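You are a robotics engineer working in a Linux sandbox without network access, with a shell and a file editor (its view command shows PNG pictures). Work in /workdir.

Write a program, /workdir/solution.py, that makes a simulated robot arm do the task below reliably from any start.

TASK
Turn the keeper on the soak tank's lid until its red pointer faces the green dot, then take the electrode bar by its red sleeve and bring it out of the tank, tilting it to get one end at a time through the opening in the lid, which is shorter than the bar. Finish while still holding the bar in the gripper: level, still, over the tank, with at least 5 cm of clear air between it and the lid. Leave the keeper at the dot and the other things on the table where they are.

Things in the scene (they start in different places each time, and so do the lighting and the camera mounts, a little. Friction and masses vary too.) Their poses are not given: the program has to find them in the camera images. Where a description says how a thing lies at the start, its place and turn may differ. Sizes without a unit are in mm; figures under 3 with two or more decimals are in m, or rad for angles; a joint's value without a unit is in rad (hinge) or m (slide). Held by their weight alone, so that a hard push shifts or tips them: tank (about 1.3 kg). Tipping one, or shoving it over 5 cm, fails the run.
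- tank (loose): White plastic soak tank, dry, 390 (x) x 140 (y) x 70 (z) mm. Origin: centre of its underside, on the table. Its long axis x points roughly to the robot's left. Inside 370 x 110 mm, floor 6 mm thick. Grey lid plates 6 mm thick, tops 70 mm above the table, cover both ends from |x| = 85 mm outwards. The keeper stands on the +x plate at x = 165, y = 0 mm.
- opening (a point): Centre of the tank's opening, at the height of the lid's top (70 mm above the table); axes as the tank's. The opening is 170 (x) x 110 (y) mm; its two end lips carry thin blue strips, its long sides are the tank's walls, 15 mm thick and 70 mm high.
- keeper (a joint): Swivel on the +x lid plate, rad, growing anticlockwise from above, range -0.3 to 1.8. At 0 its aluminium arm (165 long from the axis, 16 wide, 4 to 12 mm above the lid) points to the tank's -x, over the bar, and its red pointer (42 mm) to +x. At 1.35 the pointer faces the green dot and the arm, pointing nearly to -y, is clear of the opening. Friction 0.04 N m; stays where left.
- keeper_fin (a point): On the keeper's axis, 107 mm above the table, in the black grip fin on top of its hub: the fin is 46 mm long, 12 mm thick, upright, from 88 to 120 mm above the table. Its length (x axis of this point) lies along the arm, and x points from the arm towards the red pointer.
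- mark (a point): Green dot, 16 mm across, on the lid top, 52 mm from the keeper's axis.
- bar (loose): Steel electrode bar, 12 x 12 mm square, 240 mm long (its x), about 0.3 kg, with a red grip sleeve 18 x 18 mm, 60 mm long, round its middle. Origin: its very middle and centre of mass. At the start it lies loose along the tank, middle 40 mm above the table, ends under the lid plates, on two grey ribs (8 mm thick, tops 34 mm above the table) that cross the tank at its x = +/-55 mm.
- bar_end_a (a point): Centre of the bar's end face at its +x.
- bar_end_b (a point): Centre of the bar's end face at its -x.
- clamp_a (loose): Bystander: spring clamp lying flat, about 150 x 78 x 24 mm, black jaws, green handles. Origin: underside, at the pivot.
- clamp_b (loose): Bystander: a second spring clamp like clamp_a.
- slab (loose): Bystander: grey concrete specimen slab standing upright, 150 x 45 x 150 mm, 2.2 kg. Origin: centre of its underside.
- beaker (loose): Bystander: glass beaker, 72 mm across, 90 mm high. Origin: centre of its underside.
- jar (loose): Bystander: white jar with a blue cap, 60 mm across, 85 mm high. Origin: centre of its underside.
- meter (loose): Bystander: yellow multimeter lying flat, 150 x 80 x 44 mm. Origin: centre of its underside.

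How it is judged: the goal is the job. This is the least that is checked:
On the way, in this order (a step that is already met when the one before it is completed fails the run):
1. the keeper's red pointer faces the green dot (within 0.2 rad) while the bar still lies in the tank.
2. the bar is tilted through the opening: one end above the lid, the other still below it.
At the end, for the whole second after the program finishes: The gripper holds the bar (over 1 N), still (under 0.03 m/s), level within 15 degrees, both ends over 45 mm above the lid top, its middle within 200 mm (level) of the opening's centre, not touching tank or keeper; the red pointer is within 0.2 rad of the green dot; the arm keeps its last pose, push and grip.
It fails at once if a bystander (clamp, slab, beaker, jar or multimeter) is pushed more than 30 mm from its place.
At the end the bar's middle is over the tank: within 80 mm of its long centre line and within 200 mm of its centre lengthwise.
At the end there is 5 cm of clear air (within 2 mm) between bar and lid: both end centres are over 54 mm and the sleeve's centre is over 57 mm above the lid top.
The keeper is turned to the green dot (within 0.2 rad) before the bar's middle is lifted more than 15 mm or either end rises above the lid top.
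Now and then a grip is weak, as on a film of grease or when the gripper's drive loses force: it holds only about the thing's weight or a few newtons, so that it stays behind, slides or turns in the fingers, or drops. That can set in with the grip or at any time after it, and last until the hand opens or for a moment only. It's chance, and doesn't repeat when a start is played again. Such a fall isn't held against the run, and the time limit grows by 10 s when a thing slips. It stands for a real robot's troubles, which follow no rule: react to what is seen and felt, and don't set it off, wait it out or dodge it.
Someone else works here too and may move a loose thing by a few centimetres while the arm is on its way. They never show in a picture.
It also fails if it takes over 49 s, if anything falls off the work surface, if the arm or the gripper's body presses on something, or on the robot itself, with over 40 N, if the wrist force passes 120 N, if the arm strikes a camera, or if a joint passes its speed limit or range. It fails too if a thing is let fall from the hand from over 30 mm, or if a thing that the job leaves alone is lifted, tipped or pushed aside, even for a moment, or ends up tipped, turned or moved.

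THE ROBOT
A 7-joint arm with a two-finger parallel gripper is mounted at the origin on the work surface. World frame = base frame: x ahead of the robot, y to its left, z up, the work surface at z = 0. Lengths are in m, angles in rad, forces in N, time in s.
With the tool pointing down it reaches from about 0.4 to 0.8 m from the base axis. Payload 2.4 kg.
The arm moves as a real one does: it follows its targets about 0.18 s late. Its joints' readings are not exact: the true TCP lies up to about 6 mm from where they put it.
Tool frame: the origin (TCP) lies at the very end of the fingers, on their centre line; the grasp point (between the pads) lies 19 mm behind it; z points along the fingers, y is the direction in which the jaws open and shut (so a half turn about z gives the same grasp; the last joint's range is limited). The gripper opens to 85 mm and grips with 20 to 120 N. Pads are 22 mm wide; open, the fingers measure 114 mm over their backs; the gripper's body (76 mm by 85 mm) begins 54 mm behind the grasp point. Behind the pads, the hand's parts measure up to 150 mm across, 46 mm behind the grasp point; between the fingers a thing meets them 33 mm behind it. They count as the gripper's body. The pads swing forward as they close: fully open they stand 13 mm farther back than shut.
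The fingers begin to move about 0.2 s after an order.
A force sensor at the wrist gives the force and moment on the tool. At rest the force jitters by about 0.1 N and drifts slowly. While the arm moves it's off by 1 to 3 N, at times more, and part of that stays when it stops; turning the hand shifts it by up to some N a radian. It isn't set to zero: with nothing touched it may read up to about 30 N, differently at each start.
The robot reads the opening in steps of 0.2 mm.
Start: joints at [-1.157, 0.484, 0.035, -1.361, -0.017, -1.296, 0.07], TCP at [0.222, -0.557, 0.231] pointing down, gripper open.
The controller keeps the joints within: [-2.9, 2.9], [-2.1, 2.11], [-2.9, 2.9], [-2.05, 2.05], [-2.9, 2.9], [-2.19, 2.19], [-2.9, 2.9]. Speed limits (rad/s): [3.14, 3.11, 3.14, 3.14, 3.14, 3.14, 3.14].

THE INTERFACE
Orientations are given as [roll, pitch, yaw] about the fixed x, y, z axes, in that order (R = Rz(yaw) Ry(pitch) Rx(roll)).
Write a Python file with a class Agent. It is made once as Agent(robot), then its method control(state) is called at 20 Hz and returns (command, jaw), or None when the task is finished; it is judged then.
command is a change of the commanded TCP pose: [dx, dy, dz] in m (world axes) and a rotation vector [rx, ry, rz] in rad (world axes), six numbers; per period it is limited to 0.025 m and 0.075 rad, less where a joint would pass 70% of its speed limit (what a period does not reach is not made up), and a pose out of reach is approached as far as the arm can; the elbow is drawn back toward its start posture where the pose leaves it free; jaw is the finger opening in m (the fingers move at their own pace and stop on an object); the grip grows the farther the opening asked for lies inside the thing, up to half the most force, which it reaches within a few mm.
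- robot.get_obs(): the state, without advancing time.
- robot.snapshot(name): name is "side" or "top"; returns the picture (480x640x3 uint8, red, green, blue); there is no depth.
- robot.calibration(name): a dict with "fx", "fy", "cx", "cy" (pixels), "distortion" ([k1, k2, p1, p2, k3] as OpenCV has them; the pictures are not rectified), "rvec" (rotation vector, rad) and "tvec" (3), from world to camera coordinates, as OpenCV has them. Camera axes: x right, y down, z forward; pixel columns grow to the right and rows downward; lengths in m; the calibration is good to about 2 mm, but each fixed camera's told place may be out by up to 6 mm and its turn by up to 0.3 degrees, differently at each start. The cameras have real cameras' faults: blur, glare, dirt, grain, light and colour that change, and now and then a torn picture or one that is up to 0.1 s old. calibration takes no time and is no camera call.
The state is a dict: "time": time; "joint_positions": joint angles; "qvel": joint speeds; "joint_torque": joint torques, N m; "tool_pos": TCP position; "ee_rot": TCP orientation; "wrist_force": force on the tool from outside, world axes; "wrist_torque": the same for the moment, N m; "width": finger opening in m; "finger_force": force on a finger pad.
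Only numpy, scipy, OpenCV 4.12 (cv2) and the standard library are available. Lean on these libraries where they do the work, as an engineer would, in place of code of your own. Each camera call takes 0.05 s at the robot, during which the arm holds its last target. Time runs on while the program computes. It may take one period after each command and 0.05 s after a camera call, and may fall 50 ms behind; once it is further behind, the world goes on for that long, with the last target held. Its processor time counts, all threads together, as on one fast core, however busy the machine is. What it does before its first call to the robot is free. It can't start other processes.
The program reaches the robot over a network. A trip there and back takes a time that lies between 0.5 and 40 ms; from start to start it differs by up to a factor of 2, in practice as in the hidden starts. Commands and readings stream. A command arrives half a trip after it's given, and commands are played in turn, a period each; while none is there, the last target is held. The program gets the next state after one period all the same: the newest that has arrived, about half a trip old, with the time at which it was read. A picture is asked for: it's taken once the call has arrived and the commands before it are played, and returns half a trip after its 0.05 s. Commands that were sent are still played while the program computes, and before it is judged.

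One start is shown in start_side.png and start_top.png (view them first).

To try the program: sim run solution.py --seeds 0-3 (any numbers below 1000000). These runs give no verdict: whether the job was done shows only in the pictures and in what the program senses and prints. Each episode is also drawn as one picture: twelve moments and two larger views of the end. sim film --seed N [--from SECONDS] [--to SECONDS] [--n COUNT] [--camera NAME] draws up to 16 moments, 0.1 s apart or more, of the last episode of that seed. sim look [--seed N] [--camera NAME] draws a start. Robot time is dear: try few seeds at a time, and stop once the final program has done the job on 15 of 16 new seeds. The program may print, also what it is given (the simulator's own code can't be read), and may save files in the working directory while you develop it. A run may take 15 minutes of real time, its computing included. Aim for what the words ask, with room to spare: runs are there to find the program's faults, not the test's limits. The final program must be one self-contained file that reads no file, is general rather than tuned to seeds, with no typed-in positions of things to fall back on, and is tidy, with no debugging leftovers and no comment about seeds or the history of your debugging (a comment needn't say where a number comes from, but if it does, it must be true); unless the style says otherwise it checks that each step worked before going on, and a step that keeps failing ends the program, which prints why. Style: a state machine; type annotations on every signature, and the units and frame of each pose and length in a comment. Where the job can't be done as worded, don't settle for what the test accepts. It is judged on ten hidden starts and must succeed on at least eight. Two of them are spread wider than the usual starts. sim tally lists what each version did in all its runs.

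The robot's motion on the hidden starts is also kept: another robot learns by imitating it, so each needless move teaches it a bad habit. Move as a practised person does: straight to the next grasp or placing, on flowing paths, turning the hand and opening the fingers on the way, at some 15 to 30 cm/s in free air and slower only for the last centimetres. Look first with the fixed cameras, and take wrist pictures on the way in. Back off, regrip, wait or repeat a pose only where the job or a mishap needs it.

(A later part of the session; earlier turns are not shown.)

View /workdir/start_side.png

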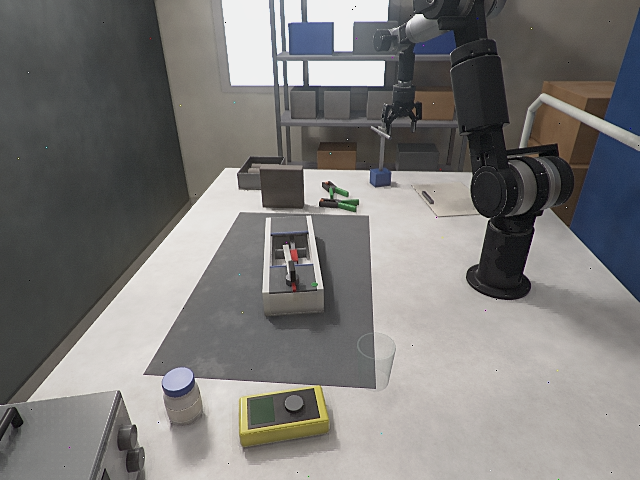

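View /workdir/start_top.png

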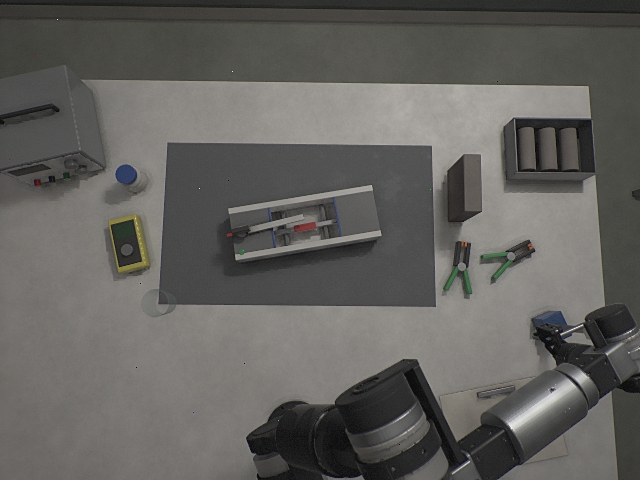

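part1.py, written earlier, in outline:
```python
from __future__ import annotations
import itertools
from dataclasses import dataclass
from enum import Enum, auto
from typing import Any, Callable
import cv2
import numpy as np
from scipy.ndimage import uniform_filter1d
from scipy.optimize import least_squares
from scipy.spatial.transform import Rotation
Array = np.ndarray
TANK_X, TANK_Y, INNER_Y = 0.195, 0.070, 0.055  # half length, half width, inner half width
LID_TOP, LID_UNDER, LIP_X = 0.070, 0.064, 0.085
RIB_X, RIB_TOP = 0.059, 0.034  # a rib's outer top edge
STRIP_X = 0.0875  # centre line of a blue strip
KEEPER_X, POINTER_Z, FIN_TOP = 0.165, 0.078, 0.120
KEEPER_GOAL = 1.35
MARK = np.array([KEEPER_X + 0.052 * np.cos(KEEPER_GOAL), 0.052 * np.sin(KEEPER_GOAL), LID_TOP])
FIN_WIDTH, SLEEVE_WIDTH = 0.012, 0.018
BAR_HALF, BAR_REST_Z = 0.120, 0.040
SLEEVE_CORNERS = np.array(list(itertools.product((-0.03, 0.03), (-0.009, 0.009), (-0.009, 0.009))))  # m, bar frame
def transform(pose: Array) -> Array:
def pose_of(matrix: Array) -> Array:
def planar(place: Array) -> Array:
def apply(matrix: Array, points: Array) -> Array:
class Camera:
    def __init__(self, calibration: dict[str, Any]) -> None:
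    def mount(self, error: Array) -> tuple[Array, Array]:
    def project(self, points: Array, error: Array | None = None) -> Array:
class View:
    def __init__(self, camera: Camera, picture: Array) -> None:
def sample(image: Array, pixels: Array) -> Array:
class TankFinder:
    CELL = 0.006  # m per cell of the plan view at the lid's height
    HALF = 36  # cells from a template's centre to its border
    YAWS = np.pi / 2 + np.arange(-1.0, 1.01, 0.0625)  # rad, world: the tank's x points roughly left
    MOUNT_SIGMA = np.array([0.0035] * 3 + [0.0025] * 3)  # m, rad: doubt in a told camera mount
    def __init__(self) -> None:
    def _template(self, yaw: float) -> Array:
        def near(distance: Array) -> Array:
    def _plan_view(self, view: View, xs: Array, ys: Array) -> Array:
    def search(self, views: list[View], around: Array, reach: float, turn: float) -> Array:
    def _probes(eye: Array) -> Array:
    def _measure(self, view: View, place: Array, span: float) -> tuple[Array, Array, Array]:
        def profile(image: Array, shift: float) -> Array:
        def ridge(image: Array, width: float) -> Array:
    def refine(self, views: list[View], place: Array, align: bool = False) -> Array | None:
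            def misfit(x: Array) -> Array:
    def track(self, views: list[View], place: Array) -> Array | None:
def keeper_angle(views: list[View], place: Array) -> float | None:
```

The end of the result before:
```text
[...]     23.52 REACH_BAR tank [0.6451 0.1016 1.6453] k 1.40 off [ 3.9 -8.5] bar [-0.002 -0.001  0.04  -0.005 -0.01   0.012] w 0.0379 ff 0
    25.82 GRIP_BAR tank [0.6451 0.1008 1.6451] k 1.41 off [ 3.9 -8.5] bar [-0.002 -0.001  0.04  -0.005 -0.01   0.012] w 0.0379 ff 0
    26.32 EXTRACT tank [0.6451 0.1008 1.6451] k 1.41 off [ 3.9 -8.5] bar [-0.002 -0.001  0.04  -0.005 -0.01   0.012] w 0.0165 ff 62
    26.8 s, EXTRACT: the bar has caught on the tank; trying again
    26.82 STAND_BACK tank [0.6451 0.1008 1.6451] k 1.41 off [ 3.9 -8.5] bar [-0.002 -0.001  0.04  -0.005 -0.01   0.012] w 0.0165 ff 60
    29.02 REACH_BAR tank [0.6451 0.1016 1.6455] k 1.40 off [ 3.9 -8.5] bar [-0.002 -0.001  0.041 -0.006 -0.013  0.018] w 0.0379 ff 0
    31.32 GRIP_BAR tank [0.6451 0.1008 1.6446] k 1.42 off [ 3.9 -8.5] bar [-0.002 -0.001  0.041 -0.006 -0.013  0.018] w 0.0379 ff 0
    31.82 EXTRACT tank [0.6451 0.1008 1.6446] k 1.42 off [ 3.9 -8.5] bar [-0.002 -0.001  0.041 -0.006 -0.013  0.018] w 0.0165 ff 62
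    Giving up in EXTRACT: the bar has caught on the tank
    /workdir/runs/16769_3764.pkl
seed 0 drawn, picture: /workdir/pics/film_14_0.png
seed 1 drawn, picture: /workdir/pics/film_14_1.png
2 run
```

```bash
cd /workdir; cat > lg.py <<'E'
import sys,pickle,numpy as np
from part1 import *
np.set_printoptions(precision=1,suppress=True,linewidth=220,floatmode='fixed')
d=pickle.load(open(sys.argv[1],'rb'));a,b=float(sys.argv[2]),float(sys.argv[3]);k=int(sys.argv[4]) if len(sys.argv)>4 else 1
H=np.diag([-1.,1,-1,1]);f0=d['log'][0]['st']['wrist_force'];m0=d['log'][0]['st']['wrist_torque']
for l in d['log'][::k]:
    s=l['st']
    if a<=s['time']<=b:
        T=np.linalg.inv(planar(l['tank']));h=transform(np.r_[s['tool_pos']-l['offset'],s['ee_rot']])@H;t=l['target'].copy();t[:3,3]-=l['offset']
        sc=np.array([1e3]*3+[57.3]*3)
        print(f"{s['time']:.2f} {l['step'][:9]:9}",pose_of(T@h)*sc,(pose_of(T@t)*sc)[[0,1,2,4,5]],'F',T[:3,:3]@(s['wrist_force']-f0),'M',T[:3,:3]@(s['wrist_torque']-m0)*100,f"w {s['width']*1e3:.1f} ff {s['finger_force']:.0f} cpu {l['cpu']*1e3:.0f}")
E
python3 lg.py runs/16763_3763.pkl 0 3.5 5; python3 lg.py runs/16763_3763.pkl 3.5 10.6
```

View /workdir/pics/film_14_0.png

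```text
0.00 SURVEY    [-618.8   76.4  230.6   -0.0   -0.1   45.2] [-618.2   76.3  230.6   -0.1   45.1] F [0.0 0.0 0.0] M [0.0 0.0 0.0] w 85.5 ff 0 cpu 340
0.44 REACH_FIN [-617.1   75.6  231.0    0.0   -0.0   44.9] [-586.6   73.2  230.6   -0.1   43.0] F [-0.8 -0.2  0.5] M [-1.0  3.4 -0.9] w 82.0 ff 0 cpu 0
0.69 REACH_FIN [-580.9   72.4  230.9    0.0   -0.0   42.4] [-514.3   66.2  230.6   -0.1   38.3] F [-0.5  1.4 -0.2] M [-0.7  3.2  2.3] w 50.1 ff 0 cpu 0
0.94 REACH_FIN [-510.8   64.8  231.7    0.0    0.0   38.0] [-439.7   58.9  230.6   -0.0   33.3] F [-1.5  0.1 -1.3] M [ 0.0 -3.7  2.3] w 50.0 ff 0 cpu 0
1.19 REACH_FIN [-436.9   57.8  231.9    0.0    0.0   33.0] [-365.0   51.6  230.6   -0.0   28.4] F [ 0.0 -0.8 -0.2] M [ 1.2 -6.1  1.7] w 50.0 ff 0 cpu 1
1.44 REACH_FIN [-362.3   50.7  231.8   -0.1   -0.0   28.0] [-290.4   44.4  230.6   -0.0   23.4] F [-1.4 -1.2 -0.4] M [ 1.6 -7.2  1.9] w 50.0 ff 0 cpu 0
1.69 REACH_FIN [-287.8   43.4  231.8   -0.1   -0.0   23.0] [-215.7   37.1  230.6   -0.0   18.5] F [-0.5 -1.0 -0.7] M [ 1.4 -7.5  2.8] w 50.0 ff 0 cpu 0
1.94 REACH_FIN [-213.4   36.2  231.7   -0.1   -0.0   18.1] [-141.1   29.8  230.6   -0.0   13.5] F [ 0.4 -2.6 -0.7] M [ 1.2 -9.4  2.9] w 50.0 ff 0 cpu 0
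2.19 REACH_FIN [-139.1   29.4  231.9   -0.1    0.0   13.2] [-66.4  22.6 230.6  -0.0   8.6] F [-0.2  0.2 -0.4] M [ -0.0 -11.2   2.4] w 50.0 ff 0 cpu 0
2.44 REACH_FIN [-64.2  22.1 231.9  -0.1   0.0   8.1] [  5.7  15.4 226.1  -0.0   4.3] F [ 1.2 -0.5 -1.4] M [  0.1 -12.1   2.7] w 50.0 ff 0 cpu 55
2.75 REACH_FIN [  8.5  15.4 225.5  -0.1   0.0   4.1] [ 66.1   9.8 204.7   0.0   2.5] F [ 1.2 -1.3 -1.2] M [ -1.1 -12.2   3.2] w 50.0 ff 0 cpu 0
3.00 REACH_FIN [ 66.8   9.9 204.9   0.0   0.1   2.5] [121.5   4.4 178.3   0.0   2.3] F [-2.5 -1.0  0.9] M [ -1.5 -13.8   2.2] w 50.0 ff 0 cpu 0
3.25 REACH_FIN [120.9   4.7 178.2   0.0   0.0   2.3] [157.4   0.8 146.8   0.0   2.4] F [-0.2 -1.5  0.6] M [ -3.2 -17.4   2.2] w 50.0 ff 0 cpu 31
3.52 REACH_FIN [154.0   1.9 150.9   0.0   0.0   2.4] [164.9   0.0 125.9   0.0   2.5] F [ 0.8 -1.6 -0.5] M [ -2.3 -16.3   1.3] w 50.0 ff 0 cpu 0
3.57 REACH_FIN [158.0   1.5 146.1   0.0  -0.0   2.5] [165.0   0.0 121.3   0.0   2.5] F [-0.9 -1.7  0.0] M [ -1.9 -18.4   3.1] w 50.0 ff 0 cpu 0
3.62 REACH_FIN [160.7   1.2 140.9   0.0  -0.0   2.5] [165.0   0.0 116.8   0.0   2.5] F [-0.1 -0.9 -0.9] M [ -1.5 -15.3   2.2] w 50.0 ff 0 cpu 1
3.67 REACH_FIN [162.5   0.7 135.8   0.0  -0.0   2.5] [165.0   0.0 112.4   0.0   2.5] F [-0.3 -0.8 -0.6] M [ -1.2 -15.2   3.6] w 50.0 ff 0 cpu 0
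3.72 REACH_FIN [163.8  -0.1 131.2  -0.0  -0.0   2.5] [165.0   0.0 108.3   0.0   2.5] F [-0.4 -1.0  0.1] M [ -2.2 -16.9   2.6] w 50.0 ff 0 cpu 0
3.77 REACH_FIN [164.5  -0.7 126.7  -0.1  -0.0   2.5] [165.0   0.0 104.8   0.0   2.5] F [-0.2 -1.6  0.5] M [ -2.1 -16.1   2.0] w 50.0 ff 0 cpu 0
3.82 REACH_FIN [164.7  -0.9 122.0  -0.1  -0.0   2.5] [165.0   0.0 102.0   0.0   2.5] F [ 0.4 -2.1 -0.1] M [ -3.1 -14.2   2.4] w 50.0 ff 0 cpu 0
3.87 REACH_FIN [164.5  -0.9 117.4  -0.1   0.0   2.5] [165.0   0.0 100.0   0.0   2.5] F [ 0.3 -1.6 -0.3] M [ -1.1 -14.2   3.1] w 50.0 ff 0 cpu 0
3.92 REACH_FIN [164.3  -0.8 113.1  -0.1   0.1   2.5] [165.0   0.0  98.9   0.0   2.5] F [-0.0 -1.5 -0.9] M [ -3.5 -14.2   0.5] w 50.0 ff 0 cpu 0
3.97 REACH_FIN [164.3  -0.6 109.3  -0.1   0.1   2.5] [165.0   0.0  98.2   0.0   2.5] F [-0.3 -1.0 -0.5] M [ -0.8 -15.4   2.2] w 50.0 ff 0 cpu 0
4.02 REACH_FIN [164.4  -0.4 106.0  -0.0   0.1   2.5] [165.0   0.0  98.0   0.0   2.5] F [ 0.3 -0.6  0.1] M [ -0.3 -16.1   3.0] w 50.0 ff 0 cpu 1
4.07 REACH_FIN [164.5  -0.3 103.5  -0.0   0.1   2.5] [165.0   0.0  98.0   0.0   2.5] F [-0.3 -1.3  0.6] M [ -2.2 -14.9   1.1] w 50.0 ff 0 cpu 0
4.12 REACH_FIN [164.5  -0.2 101.8  -0.0   0.1   2.5] [165.0   0.0  98.0   0.0   2.5] F [-0.5 -1.6 -0.1] M [ -2.3 -14.1   3.4] w 50.0 ff 0 cpu 0
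4.17 GRIP_FIN  [164.6  -0.2 100.6  -0.0   0.1   2.5] [165.0   0.0  98.0   0.0   2.5] F [-0.6 -1.3 -0.1] M [ -0.3 -16.4   1.9] w 50.0 ff 0 cpu 0
4.22 GRIP_FIN  [164.7  -0.2  99.9  -0.0   0.1   2.5] [165.0   0.0  98.0   0.0   2.5] F [-0.2 -1.5  0.3] M [ -2.3 -14.7   3.8] w 50.0 ff 0 cpu 0
4.27 GRIP_FIN  [164.7  -0.1  99.5  -0.0   0.1   2.5] [165.0   0.0  98.0   0.0   2.5] F [-0.2 -1.4  0.1] M [ -2.4 -15.4   2.7] w 50.0 ff 0 cpu 0
4.32 GRIP_FIN  [164.7   0.1  99.1   0.0   0.1   2.5] [165.0   0.0  98.0   0.0   2.5] F [ 0.0 -1.2 -0.0] M [ -0.7 -16.2   3.4] w 50.0 ff 0 cpu 0
4.37 GRIP_FIN  [164.6   0.3  98.8   0.0   0.1   2.5] [165.0   0.0  98.0   0.0   2.5] F [-0.1 -1.0 -0.4] M [ -1.4 -14.1   1.3] w 46.4 ff 0 cpu 0
4.42 GRIP_FIN  [164.5   0.5  98.6   0.0   0.1   2.5] [165.0   0.0  98.0   0.0   2.5] F [-0.1 -0.9 -0.1] M [ -2.9 -14.1   3.6] w 39.2 ff 0 cpu 0
4.47 GRIP_FIN  [164.3   0.7  98.3   0.1   0.1   2.5] [165.0   0.0  98.0   0.0   2.5] F [-0.0 -1.0 -0.5] M [ -0.6 -14.6   2.2] w 31.8 ff 0 cpu 0
4.52 GRIP_FIN  [164.3   0.7  98.3   0.1   0.1   2.5] [165.0   0.0  98.0   0.0   2.5] F [-0.2 -1.1 -0.3] M [ -1.0 -15.2   2.8] w 24.2 ff 0 cpu 0
4.57 GRIP_FIN  [164.5   0.6  98.3   0.1   0.1   2.5] [165.0   0.0  98.0   0.0   2.5] F [-0.1 -1.2 -0.1] M [ -7.4 -15.9   0.7] w 16.6 ff 0 cpu 0
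4.62 GRIP_FIN  [164.6   0.0  98.6  -0.0   0.1   2.5] [165.0   0.0  98.0   0.0   2.5] F [-2.5  0.9  1.0] M [37.3 25.4  3.2] w 10.7 ff 60 cpu 0
4.67 GRIP_FIN  [164.6   0.0  98.6  -0.0   0.1   2.5] [165.0   0.0  98.0   0.0   2.5] F [-1.7 -0.8  0.8] M [ 5.9 12.7  4.1] w 10.7 ff 60 cpu 0
4.72 GRIP_FIN  [164.9  -0.0  98.6  -0.0   0.1   2.2] [165.3  -0.1  98.0   0.0   2.4] F [-1.3 -0.1  1.8] M [18.2  7.2  4.5] w 10.7 ff 60 cpu 50
4.83 TURN_KEEP [164.9  -0.0  98.6   0.0   0.1   2.2] [165.3  -0.1  98.0   0.0   2.8] F [-1.8  0.3  1.9] M [21.3 13.2  5.3] w 10.7 ff 60 cpu 0
4.88 TURN_KEEP [164.9  -0.0  98.6   0.0   0.1   2.2] [165.3  -0.1  98.0   0.0   3.7] F [-1.9  0.3  2.0] M [22.1 16.0  2.0] w 10.7 ff 60 cpu 0
4.93 TURN_KEEP [164.9  -0.0  98.6   0.0   0.1   2.3] [165.3  -0.1  98.0   0.0   5.1] F [-1.7  0.3  2.1] M [22.8 17.6 -3.1] w 10.7 ff 60 cpu 0
4.98 TURN_KEEP [164.9  -0.0  98.6   0.0   0.1   2.5] [165.3  -0.1  98.0   0.0   7.3] F [-1.9  0.3  2.3] M [26.2 20.4 -2.9] w 10.7 ff 60 cpu 0
5.03 TURN_KEEP [164.9   0.0  98.6   0.0   0.1   3.0] [165.3  -0.1  98.0   0.0  10.0] F [-2.0  0.7  2.1] M [32.3 15.6 -2.0] w 10.7 ff 60 cpu 0
5.08 TURN_KEEP [164.9   0.1  98.6   0.0   0.1   3.8] [165.3  -0.1  98.0   0.0  13.1] F [-2.2  1.3  2.2] M [39.6 20.4 -2.1] w 10.7 ff 60 cpu 0
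5.13 TURN_KEEP [164.9   0.1  98.6   0.1   0.1   5.0] [165.3  -0.1  98.0   0.0  16.6] F [-3.6  2.7  3.2] M [47.7 36.3 -3.1] w 10.7 ff 60 cpu 2
5.18 TURN_KEEP [165.1  -0.2  98.6   0.1   0.1   6.7] [165.3  -0.1  98.0   0.0  20.1] F [-4.3  1.4  4.9] M [51.9 43.2 -3.9] w 10.7 ff 61 cpu 0
5.23 TURN_KEEP [165.2  -0.4  98.6   0.0   0.1   9.0] [165.3  -0.1  98.0   0.0  23.7] F [-4.1  1.3  6.3] M [54.8 47.6 -4.7] w 10.7 ff 61 cpu 0
5.28 TURN_KEEP [165.3  -0.4  98.6   0.1   0.1  11.7] [165.3  -0.1  98.0   0.0  27.3] F [-3.9  1.4  6.4] M [58.1 52.4 -5.2] w 10.7 ff 61 cpu 0
5.33 TURN_KEEP [165.3  -0.3  98.6   0.1   0.1  14.6] [165.3  -0.1  98.0   0.0  30.9] F [-3.6  2.1  6.3] M [58.3 53.0 -4.0] w 10.7 ff 61 cpu 0
5.38 TURN_KEEP [165.3  -0.3  98.5   0.1   0.1  17.8] [165.3  -0.1  98.0   0.0  34.5] F [-3.2  2.7  6.5] M [59.4 54.4 -5.6] w 10.7 ff 61 cpu 0
5.43 TURN_KEEP [165.3  -0.2  98.5   0.1   0.1  21.2] [165.3  -0.1  98.0   0.0  38.1] F [-3.4  2.6  6.4] M [56.4 57.1 -5.3] w 10.7 ff 61 cpu 0
5.48 TURN_KEEP [165.3  -0.2  98.5   0.1   0.1  24.6] [165.3  -0.1  98.0   0.0  41.6] F [-4.4  2.7  6.8] M [58.3 58.3 -5.3] w 10.7 ff 61 cpu 0
5.53 TURN_KEEP [165.2  -0.2  98.5   0.1   0.1  28.1] [165.3  -0.1  98.0   0.0  45.2] F [-3.5  2.3  7.3] M [59.9 61.3 -5.9] w 10.7 ff 61 cpu 0
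5.58 TURN_KEEP [165.2  -0.2  98.5   0.1   0.1  31.6] [165.3  -0.1  98.0   0.0  48.8] F [-3.6  3.2  7.3] M [59.6 63.1 -7.4] w 10.7 ff 61 cpu 0
5.63 TURN_KEEP [165.2  -0.2  98.5   0.1   0.1  35.1] [165.3  -0.1  98.0   0.0  52.4] F [-3.4  3.9  6.6] M [58.6 66.4 -5.8] w 10.7 ff 61 cpu 0
5.68 TURN_KEEP [165.1  -0.2  98.5   0.1   0.1  38.7] [165.3  -0.1  98.0   0.0  56.0] F [-2.6  2.5  7.7] M [59.0 71.3 -7.9] w 10.7 ff 61 cpu 0
5.73 TURN_KEEP [165.1  -0.3  98.5   0.1   0.1  42.3] [165.3  -0.1  98.0   0.0  59.5] F [-3.9  1.8  7.7] M [58.6 74.7 -7.1] w 10.7 ff 61 cpu 0
5.78 TURN_KEEP [165.0  -0.3  98.5   0.1   0.1  45.8] [165.3  -0.1  98.0   0.0  63.1] F [-4.8  2.0  7.2] M [56.3 78.8 -7.8] w 10.7 ff 61 cpu 0
5.83 TURN_KEEP [164.9  -0.3  98.5   0.1   0.0  49.4] [165.3  -0.1  98.0   0.0  66.5] F [-4.6  2.2  6.3] M [ 55.8  84.2 -10.3] w 10.7 ff 61 cpu 0
5.88 TURN_KEEP [164.8  -0.4  98.5   0.1   0.0  53.0] [165.3  -0.1  98.0   0.0  69.7] F [-5.1  2.5  7.6] M [53.2 86.1 -8.9] w 10.7 ff 61 cpu 0
5.93 TURN_KEEP [164.7  -0.4  98.4   0.1   0.0  56.5] [165.3  -0.1  98.0   0.0  72.4] F [-3.5  2.0  7.5] M [50.3 90.5 -9.2] w 10.7 ff 61 cpu 1
5.98 TURN_KEEP [164.7  -0.4  98.4   0.1   0.0  60.0] [165.3  -0.1  98.0   0.0  74.5] F [-4.0  2.3  7.2] M [ 48.0  94.4 -10.4] w 10.7 ff 61 cpu 0
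6.03 TURN_KEEP [164.6  -0.5  98.4   0.1   0.0  63.4] [165.3  -0.1  98.0   0.0  76.0] F [-4.7  2.6  6.7] M [ 44.4 100.2 -10.2] w 10.7 ff 61 cpu 0
6.08 TURN_KEEP [164.5  -0.5  98.4   0.1   0.0  66.5] [165.3  -0.1  98.0   0.0  76.8] F [-4.2  2.9  6.0] M [ 39.8 104.2 -12.1] w 10.7 ff 61 cpu 0
6.13 TURN_KEEP [164.4  -0.6  98.4   0.1   0.0  69.3] [165.3  -0.1  98.0   0.0  77.2] F [-5.4  3.2  6.3] M [ 36.9 107.6 -11.1] w 10.7 ff 61 cpu 0
6.18 TURN_KEEP [164.4  -0.6  98.4   0.1   0.0  71.6] [165.3  -0.1  98.0   0.0  77.4] F [-5.4  2.9  6.9] M [ 34.5 107.6 -10.5] w 10.7 ff 61 cpu 0
6.23 TURN_KEEP [164.3  -0.7  98.4   0.1   0.0  73.4] [165.3  -0.1  98.0   0.0  77.4] F [-5.8  3.1  6.2] M [ 34.6 110.0 -12.0] w 10.7 ff 61 cpu 0
6.28 RELEASE_F [166.0   4.4  98.4   0.1   0.0  75.7] [167.0   5.0  98.0   0.0  78.4] F [-5.9  2.8  5.9] M [ 22.5 116.6 -11.9] w 10.7 ff 61 cpu 87
6.47 RELEASE_F [165.9   4.5  98.3   0.1   0.1  77.9] [167.0   5.0  98.0   0.0  78.4] F [-2.1 -0.2 -1.3] M [-24.3  24.8  -6.9] w 12.2 ff 2 cpu 0
6.52 RELEASE_F [166.6   4.7  98.3   0.0   0.0  78.1] [167.0   5.0  98.3   0.0  78.4] F [-0.9  1.1  0.3] M [-6.7  6.8 -5.9] w 19.1 ff 0 cpu 2
6.57 REACH_BAR [167.1   5.3  98.2   0.0   0.0  78.2] [167.0   5.0  99.3   0.0  78.4] F [-0.9  1.1  0.2] M [-6.4  8.4 -5.4] w 26.5 ff 0 cpu 0
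6.62 REACH_BAR [167.2   5.5  98.2   0.0  -0.0  78.3] [167.0   5.0 101.2   0.0  78.4] F [-0.2  1.1  0.1] M [-5.6  9.6 -4.4] w 34.0 ff 0 cpu 0
6.67 REACH_BAR [167.2   5.5  98.4   0.0   0.0  78.4] [166.9   5.0 104.4   0.0  78.3] F [-0.4  0.6 -0.1] M [-5.1  8.9 -5.6] w 41.4 ff 0 cpu 0
6.72 REACH_BAR [167.2   5.2  98.8  -0.0   0.0  78.4] [166.9   5.0 109.2   0.0  78.3] F [-0.6  0.7  0.3] M [-5.4  9.4 -5.4] w 48.7 ff 0 cpu 0
6.77 REACH_BAR [167.3   5.0  99.4  -0.0   0.0  78.4] [166.7   4.9 115.1   0.0  78.2] F [-0.5  0.7 -0.6] M [-7.0  9.2 -4.7] w 46.4 ff 0 cpu 0
6.82 REACH_BAR [167.0   5.2 100.6   0.0  -0.0  78.4] [166.0   4.9 121.5   0.0  77.9] F [-0.6  0.6 -0.8] M [-4.6  9.4 -4.4] w 39.4 ff 0 cpu 0
6.87 REACH_BAR [166.8   5.4 103.1   0.1  -0.0  78.3] [164.5   4.9 127.8   0.0  77.2] F [-0.3  0.7  0.3] M [-5.4  8.5 -5.9] w 38.1 ff 0 cpu 0
6.92 REACH_BAR [166.6   5.4 107.0   0.1  -0.0  78.3] [161.9   4.9 133.2   0.0  76.0] F [-0.7  1.9  0.2] M [-6.0  8.4 -4.3] w 37.9 ff 0 cpu 0
6.97 REACH_BAR [166.5   5.3 112.0   0.1  -0.0  78.1] [157.9   5.0 137.2   0.0  74.2] F [-0.4  0.8 -0.1] M [-6.2 10.0 -4.0] w 37.9 ff 0 cpu 0
7.02 REACH_BAR [166.0   5.1 117.9   0.0   0.0  77.8] [152.5   5.1 139.8   0.0  71.7] F [-0.4  1.0  0.4] M [-5.3  8.9 -5.1] w 37.9 ff 0 cpu 0
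7.07 REACH_BAR [165.0   4.8 123.8  -0.0   0.1  77.1] [146.0   5.3 141.2   0.0  68.8] F [-0.4  1.1  0.8] M [-5.0  6.8 -4.1] w 37.9 ff 0 cpu 0
7.12 REACH_BAR [162.9   4.6 129.3  -0.1   0.1  76.0] [138.7   5.4 141.8   0.0  65.5] F [0.6 1.5 1.1] M [-5.1  5.5 -4.3] w 37.9 ff 0 cpu 0
7.17 REACH_BAR [159.7   4.5 133.9  -0.1   0.2  74.5] [130.9   5.6 142.0   0.0  62.0] F [1.1 1.6 1.8] M [-2.5  7.2 -3.5] w 37.9 ff 0 cpu 0
7.22 REACH_BAR [155.8   3.9 137.9  -0.2   0.2  72.5] [122.9   5.8 142.0   0.0  58.4] F [0.8 1.4 0.2] M [-4.4  3.5 -2.2] w 37.9 ff 0 cpu 0
7.27 REACH_BAR [150.5   3.6 140.7  -0.3   0.2  70.0] [115.0   6.0 142.0   0.0  54.8] F [0.8 1.5 0.1] M [-5.3  2.3 -2.6] w 37.9 ff 0 cpu 0
7.32 REACH_BAR [143.9   4.0 142.4  -0.2   0.2  67.2] [107.0   6.2 142.0   0.0  51.2] F [1.1 0.3 0.6] M [-1.3  5.1 -2.8] w 37.9 ff 0 cpu 0
7.37 REACH_BAR [136.6   4.4 143.2  -0.1   0.2  64.1] [ 99.1   6.4 142.0   0.0  47.7] F [ 0.5 -0.0  0.5] M [-2.2  4.8 -0.8] w 37.9 ff 0 cpu 0
7.42 REACH_BAR [129.0   4.6 143.7  -0.1   0.2  60.8] [ 91.1   6.6 142.0   0.0  44.1] F [0.2 1.9 0.9] M [-0.9  4.9 -1.5] w 37.9 ff 0 cpu 0
7.47 REACH_BAR [121.3   4.8 144.0  -0.1   0.1  57.4] [ 83.2   6.8 142.0   0.0  40.5] F [0.8 1.9 0.1] M [-2.0  2.7 -0.8] w 37.9 ff 0 cpu 0
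7.52 REACH_BAR [113.5   5.0 144.1  -0.1   0.1  53.9] [ 75.2   7.0 142.0   0.0  36.9] F [ 0.1  0.1 -0.1] M [-1.6  2.6 -1.5] w 37.9 ff 0 cpu 0
7.57 REACH_BAR [105.6   5.2 144.3  -0.1   0.1  50.4] [ 67.3   7.2 142.0   0.0  33.3] F [ 0.8  0.0 -1.2] M [-0.7  0.1  0.4] w 37.9 ff 0 cpu 0
7.62 REACH_BAR [ 97.7   5.4 144.3  -0.1   0.1  46.9] [ 59.4   7.4 141.6   0.0  29.8] F [-0.1  0.3 -0.8] M [ 1.2 -1.4  1.7] w 37.9 ff 0 cpu 0
7.67 REACH_BAR [ 89.8   5.5 144.4  -0.1   0.1  43.3] [ 51.7   7.6 140.5   0.0  26.3] F [-0.3  1.3 -1.3] M [ 1.2 -3.2  1.7] w 37.9 ff 0 cpu 0
7.72 REACH_BAR [ 81.9   5.7 144.4  -0.1   0.1  39.7] [ 44.3   7.8 138.4   0.0  23.0] F [ 0.7  0.5 -0.4] M [-0.5 -3.5  1.6] w 37.9 ff 0 cpu 0
7.77 REACH_BAR [ 74.0   5.9 144.2  -0.1   0.1  36.2] [ 37.1   7.9 135.1   0.0  19.7] F [0.3 1.0 0.4] M [ 0.1 -3.7  1.4] w 37.9 ff 0 cpu 0
7.82 REACH_BAR [ 66.2   6.0 143.9  -0.1   0.1  32.7] [ 30.3   8.1 130.1   0.0  16.7] F [ 1.6 -0.2 -0.4] M [ 0.9 -3.4  1.5] w 37.9 ff 0 cpu 0
7.87 REACH_BAR [ 58.5   6.1 143.0  -0.1   0.1  29.2] [ 23.9   8.3 124.1   0.0  13.8] F [ 0.5 -0.7  1.3] M [ 1.7 -6.1  2.4] w 37.9 ff 0 cpu 0
7.92 REACH_BAR [ 51.0   6.1 141.3  -0.2   0.1  25.8] [ 18.3   8.4 117.2   0.0  11.2] F [2.1 0.9 2.0] M [ 2.2 -6.9  3.6] w 37.9 ff 0 cpu 0
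7.97 REACH_BAR [ 43.9   6.2 138.6  -0.2   0.0  22.6] [ 13.4   8.5 110.0   0.0   9.1] F [ 0.3 -0.6  0.6] M [-0.5 -7.2  2.5] w 37.9 ff 0 cpu 1
8.02 REACH_BAR [ 37.6   6.2 135.2  -0.3   0.0  19.4] [  9.9   8.5 102.8   0.0   7.3] F [-1.3 -0.5 -0.1] M [ 1.0 -8.1  2.2] w 37.9 ff 0 cpu 51
8.12 REACH_BAR [ 25.0   6.8 124.6  -0.3  -0.0  13.7] [ 7.2  8.6 96.0  0.0  6.1] F [-0.8  0.1  0.5] M [-1.0 -7.3  2.3] w 37.9 ff 0 cpu 0
8.18 REACH_BAR [ 20.6   7.3 119.8  -0.2   0.0  11.9] [ 5.5  8.7 89.5  0.0  5.3] F [0.0 0.5 0.3] M [ 0.3 -7.3  2.5] w 37.9 ff 0 cpu 0
8.22 REACH_BAR [ 17.5   7.3 115.2  -0.2  -0.0  10.2] [ 4.6  8.7 83.2  0.0  5.0] F [ 0.3 -0.3  1.1] M [ -0.1 -12.3   3.1] w 37.9 ff 0 cpu 0
8.28 REACH_BAR [ 14.7   7.1 110.1  -0.3  -0.1   8.8] [ 4.2  8.7 77.1  0.0  4.8] F [ 0.1 -1.4  0.2] M [ -0.8 -11.1   2.9] w 37.9 ff 0 cpu 0
8.32 REACH_BAR [ 12.1   7.1 104.3  -0.3  -0.1   7.6] [ 4.1  8.7 71.2  0.0  4.8] F [-1.7 -1.9  1.1] M [-1.4 -9.2  2.3] w 37.9 ff 0 cpu 0
8.38 REACH_BAR [ 9.8  7.3 97.8 -0.3 -0.0  6.7] [ 4.0  8.7 65.4  0.0  4.8] F [-1.6 -1.3  0.3] M [ -2.2 -11.7   2.5] w 37.9 ff 0 cpu 0
8.43 REACH_BAR [ 7.9  7.7 90.9 -0.2 -0.0  6.0] [ 4.0  8.8 59.9  0.0  4.8] F [-0.8 -1.1  0.9] M [ -1.1 -14.0   4.1] w 37.9 ff 0 cpu 0
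8.47 REACH_BAR [ 6.6  8.0 84.1 -0.1  0.0  5.6] [ 4.0  8.8 54.7  0.0  4.8] F [-0.8 -0.2  0.6] M [  0.8 -14.4   2.7] w 37.9 ff 0 cpu 0
8.53 REACH_BAR [ 5.3  8.2 77.6 -0.1  0.1  5.3] [ 4.0  8.8 50.1  0.0  4.8] F [ 0.9 -0.4 -0.6] M [ -1.5 -14.7   3.5] w 37.9 ff 0 cpu 0
8.57 REACH_BAR [ 4.1  8.1 71.5 -0.1  0.1  5.0] [ 4.0  8.8 45.8  0.0  4.8] F [-0.6 -1.6 -1.0] M [ -1.3 -12.0   3.4] w 37.9 ff 0 cpu 0
8.62 REACH_BAR [ 3.4  8.1 65.7 -0.0  0.1  4.9] [ 4.0  8.8 42.0  0.0  4.8] F [-1.6 -1.8 -0.8] M [ -0.9 -12.7   2.6] w 37.9 ff 0 cpu 0
8.68 REACH_BAR [ 3.3  8.2 60.2 -0.0  0.1  4.8] [ 4.0  8.8 38.8  0.0  4.8] F [-0.7 -1.7 -0.8] M [ -1.9 -14.6   2.5] w 37.9 ff 0 cpu 0
8.72 REACH_BAR [ 3.5  8.4 55.1 -0.0  0.1  4.8] [ 4.0  8.8 36.1  0.0  4.8] F [ 0.3 -2.0  0.6] M [ -2.0 -14.9   2.8] w 37.9 ff 0 cpu 0
8.78 REACH_BAR [ 3.6  8.5 50.5  0.0  0.1  4.8] [ 4.0  8.8 33.9  0.0  4.8] F [ 0.4 -2.6 -0.2] M [ -1.7 -16.2   2.0] w 37.9 ff 0 cpu 0
8.82 REACH_BAR [ 3.7  8.6 46.4  0.0  0.1  4.8] [ 4.0  8.8 32.5  0.0  4.8] F [ 0.2 -1.0 -1.3] M [ -0.7 -14.3   2.6] w 37.9 ff 0 cpu 0
8.88 REACH_BAR [ 3.8  8.7 42.8  0.0  0.1  4.8] [ 4.0  8.8 31.6  0.0  4.8] F [-0.3 -0.9 -0.9] M [ -1.6 -14.4   3.7] w 37.9 ff 0 cpu 0
8.93 REACH_BAR [ 3.8  8.7 39.7  0.0  0.1  4.8] [ 4.0  8.8 31.1  0.0  4.8] F [-0.6 -0.7  0.3] M [ -2.5 -13.7   2.5] w 37.9 ff 0 cpu 0
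8.97 REACH_BAR [ 3.9  8.8 37.2  0.0  0.1  4.8] [ 4.0  8.8 31.0  0.0  4.8] F [-0.8 -1.3  0.5] M [ -3.1 -14.0   2.3] w 37.9 ff 0 cpu 0
9.03 REACH_BAR [ 4.0  8.9 35.3  0.0  0.0  4.8] [ 4.0  8.8 31.0  0.0  4.8] F [-0.3 -1.1  0.4] M [ -1.3 -14.6   3.5] w 37.9 ff 0 cpu 0
9.07 REACH_BAR [ 4.1  8.9 33.9  0.0  0.0  4.7] [ 4.0  8.8 31.0  0.0  4.8] F [-0.5 -1.1  0.1] M [ -1.5 -10.9   3.2] w 37.9 ff 0 cpu 0
9.12 GRIP_BAR  [ 4.2  8.9 33.1  0.0 -0.0  4.7] [ 4.0  8.8 31.0  0.0  4.8] F [-0.1 -1.2  0.3] M [ -0.1 -14.3   2.4] w 37.9 ff 0 cpu 0
9.18 GRIP_BAR  [ 4.2  8.8 32.6  0.0  0.0  4.8] [ 4.0  8.8 31.0  0.0  4.8] F [-0.2 -1.1  0.1] M [ -1.0 -14.9   2.3] w 37.9 ff 0 cpu 0
9.22 GRIP_BAR  [ 4.1  8.7 32.3  0.0  0.0  4.8] [ 4.0  8.8 31.0  0.0  4.8] F [-0.3 -1.1 -0.2] M [ -1.3 -13.3   0.5] w 37.9 ff 0 cpu 0
9.28 GRIP_BAR  [ 4.1  8.7 32.2 -0.0  0.0  4.8] [ 4.0  8.8 31.0  0.0  4.8] F [-0.0 -1.1  0.3] M [ -1.3 -13.0   1.8] w 37.9 ff 0 cpu 0
9.32 GRIP_BAR  [ 4.1  8.6 32.1 -0.0  0.0  4.8] [ 4.0  8.8 31.0  0.0  4.8] F [-0.0 -1.2  0.0] M [ -0.1 -14.2   3.0] w 34.4 ff 0 cpu 0
9.38 GRIP_BAR  [ 4.1  8.7 32.0 -0.0  0.0  4.8] [ 4.0  8.8 31.0  0.0  4.8] F [-0.0 -1.2  0.1] M [ -1.7 -13.9   4.2] w 27.2 ff 0 cpu 0
9.43 GRIP_BAR  [ 4.0  8.8 31.8  0.0  0.0  4.8] [ 4.0  8.8 31.0  0.0  4.8] F [0.1 1.9 3.0] M [75.2 -7.5 -2.4] w 19.8 ff 2 cpu 0
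9.47 GRIP_BAR  [ 4.0  8.4 32.0 -0.1  0.0  4.8] [ 4.0  8.8 31.0  0.0  4.8] F [ 1.3  0.1 15.5] M [ 27.8 -41.1  17.8] w 16.6 ff 60 cpu 0
9.53 GRIP_BAR  [ 4.1  8.4 32.0 -0.1  0.1  4.9] [ 4.0  8.8 31.0  0.0  4.8] F [-0.1  0.8 14.4] M [ 37.3 -15.5  16.2] w 16.6 ff 60 cpu 0
9.57 GRIP_BAR  [ 4.0  8.3 32.0 -0.0  0.1  4.9] [ 4.0  8.7 31.1  0.0  4.8] F [-0.4  1.9 14.8] M [59.1 -9.8 16.0] w 16.6 ff 60 cpu 9
9.69 EXTRACT   [ 4.1  8.3 32.0 -0.0  0.1  4.9] [ 4.0  8.7 31.5  0.0  4.8] F [-0.6  2.3 14.2] M [67.2 -1.5 16.6] w 16.6 ff 60 cpu 0
9.74 EXTRACT   [ 4.1  8.3 32.0 -0.0  0.1  4.9] [ 4.0  8.7 32.4  0.0  4.8] F [-0.9  2.7 13.8] M [69.6 -1.2 16.4] w 16.6 ff 60 cpu 0
9.79 EXTRACT   [ 4.1  8.3 32.0 -0.0  0.1  4.8] [ 4.1  8.6 33.7  0.1  4.8] F [-0.7  1.9 12.1] M [54.4 -3.5 14.1] w 16.6 ff 60 cpu 0
9.84 EXTRACT   [ 4.1  8.2 32.1 -0.0  0.1  4.8] [ 4.5  8.5 35.4  0.1  4.8] F [-0.6  0.7  8.6] M [38.3 -7.7 11.3] w 16.6 ff 59 cpu 0
9.89 EXTRACT   [ 4.1  8.2 32.1 -0.0  0.1  4.8] [ 4.1  8.2 32.4  0.1  4.8] F [-0.7 -0.4  3.4] M [13.8 -8.7 11.4] w 16.6 ff 59 cpu 0
9.94 STAND_BAC [ 4.1  8.3 32.2 -0.0  0.1  4.8] [ 4.1  8.2 33.1  0.1  4.8] F [ 0.1 -1.3 -3.7] M [ -5.2 -15.5   3.4] w 16.6 ff 59 cpu 0
9.99 STAND_BAC [ 4.1  8.8 32.5  0.1  0.1  4.8] [ 4.1  8.2 34.5  0.1  4.8] F [ 0.0 -0.5 -3.4] M [  2.1 -12.1   1.9] w 16.6 ff 59 cpu 1
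10.04 STAND_BAC [ 4.1  8.9 32.6  0.1  0.1  4.8] [ 4.1  8.2 36.9  0.1  4.8] F [-0.0 -1.0 -3.3] M [ -2.7 -13.7   2.0] w 16.6 ff 59 cpu 0
10.09 STAND_BAC [ 4.1  8.8 32.7  0.0  0.1  4.8] [ 4.1  8.2 40.5  0.1  4.8] F [-0.0 -1.3 -3.4] M [ -2.9 -15.9   2.4] w 16.6 ff 59 cpu 0
10.14 STAND_BAC [ 3.9  8.9 33.2  0.1  0.2  4.8] [ 4.1  8.2 45.1  0.1  4.8] F [ 0.1 -1.3 -0.7] M [ -3.4 -13.7   2.1] w 20.2 ff 0 cpu 0
10.19 STAND_BAC [ 3.6  9.1 34.3  0.1  0.2  4.8] [ 4.1  8.2 50.4  0.1  4.8] F [ 0.5 -0.7 -0.0] M [ -1.7 -14.2   1.1] w 27.6 ff 0 cpu 0
10.24 STAND_BAC [ 3.3  9.5 36.2  0.1  0.2  4.8] [ 4.1  8.2 56.1  0.1  4.8] F [ 0.1  0.1 -0.0] M [ -1.5 -14.5   3.9] w 35.0 ff 0 cpu 0
10.29 STAND_BAC [ 3.2  9.6 39.1  0.1  0.2  4.8] [ 4.1  8.2 62.1  0.1  4.8] F [-0.6 -1.1 -0.2] M [ -1.0 -15.8   3.2] w 37.9 ff 0 cpu 0
10.34 STAND_BAC [ 3.3  9.4 43.1  0.1  0.2  4.8] [ 4.1  8.2 68.1  0.1  4.8] F [-0.6 -1.1 -1.0] M [ -0.9 -15.2   2.0] w 37.9 ff 0 cpu 1
10.39 STAND_BAC [ 3.5  9.0 47.9  0.1  0.2  4.8] [ 4.1  8.2 74.1  0.1  4.8] F [ 0.2 -1.1 -0.6] M [ -0.9 -15.1   3.1] w 37.9 ff 0 cpu 0
10.44 STAND_BAC [ 3.7  8.6 53.3  0.0  0.2  4.8] [ 4.1  8.2 80.1  0.1  4.8] F [ 0.8 -0.3 -0.1] M [ -1.7 -12.8   4.2] w 37.9 ff 0 cpu 0
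10.49 STAND_BAC [ 3.9  8.3 59.1 -0.0  0.1  4.8] [ 4.1  8.2 86.1  0.1  4.8] F [-0.7 -1.9 -0.1] M [ -0.7 -13.7   3.5] w 37.9 ff 0 cpu 1
10.54 STAND_BAC [ 4.0  8.1 64.9 -0.0  0.1  4.8] [ 4.1  8.2 92.1  0.1  4.8] F [-0.1 -2.4  0.5] M [ -1.1 -14.9   2.7] w 37.9 ff 0 cpu 0
10.59 STAND_BAC [ 4.0  8.0 70.8 -0.1  0.1  4.8] [ 4.1  8.2 98.1  0.1  4.8] F [-0.0 -1.2  0.4] M [ -1.3 -14.3   3.6] w 37.9 ff 0 cpu 0
```

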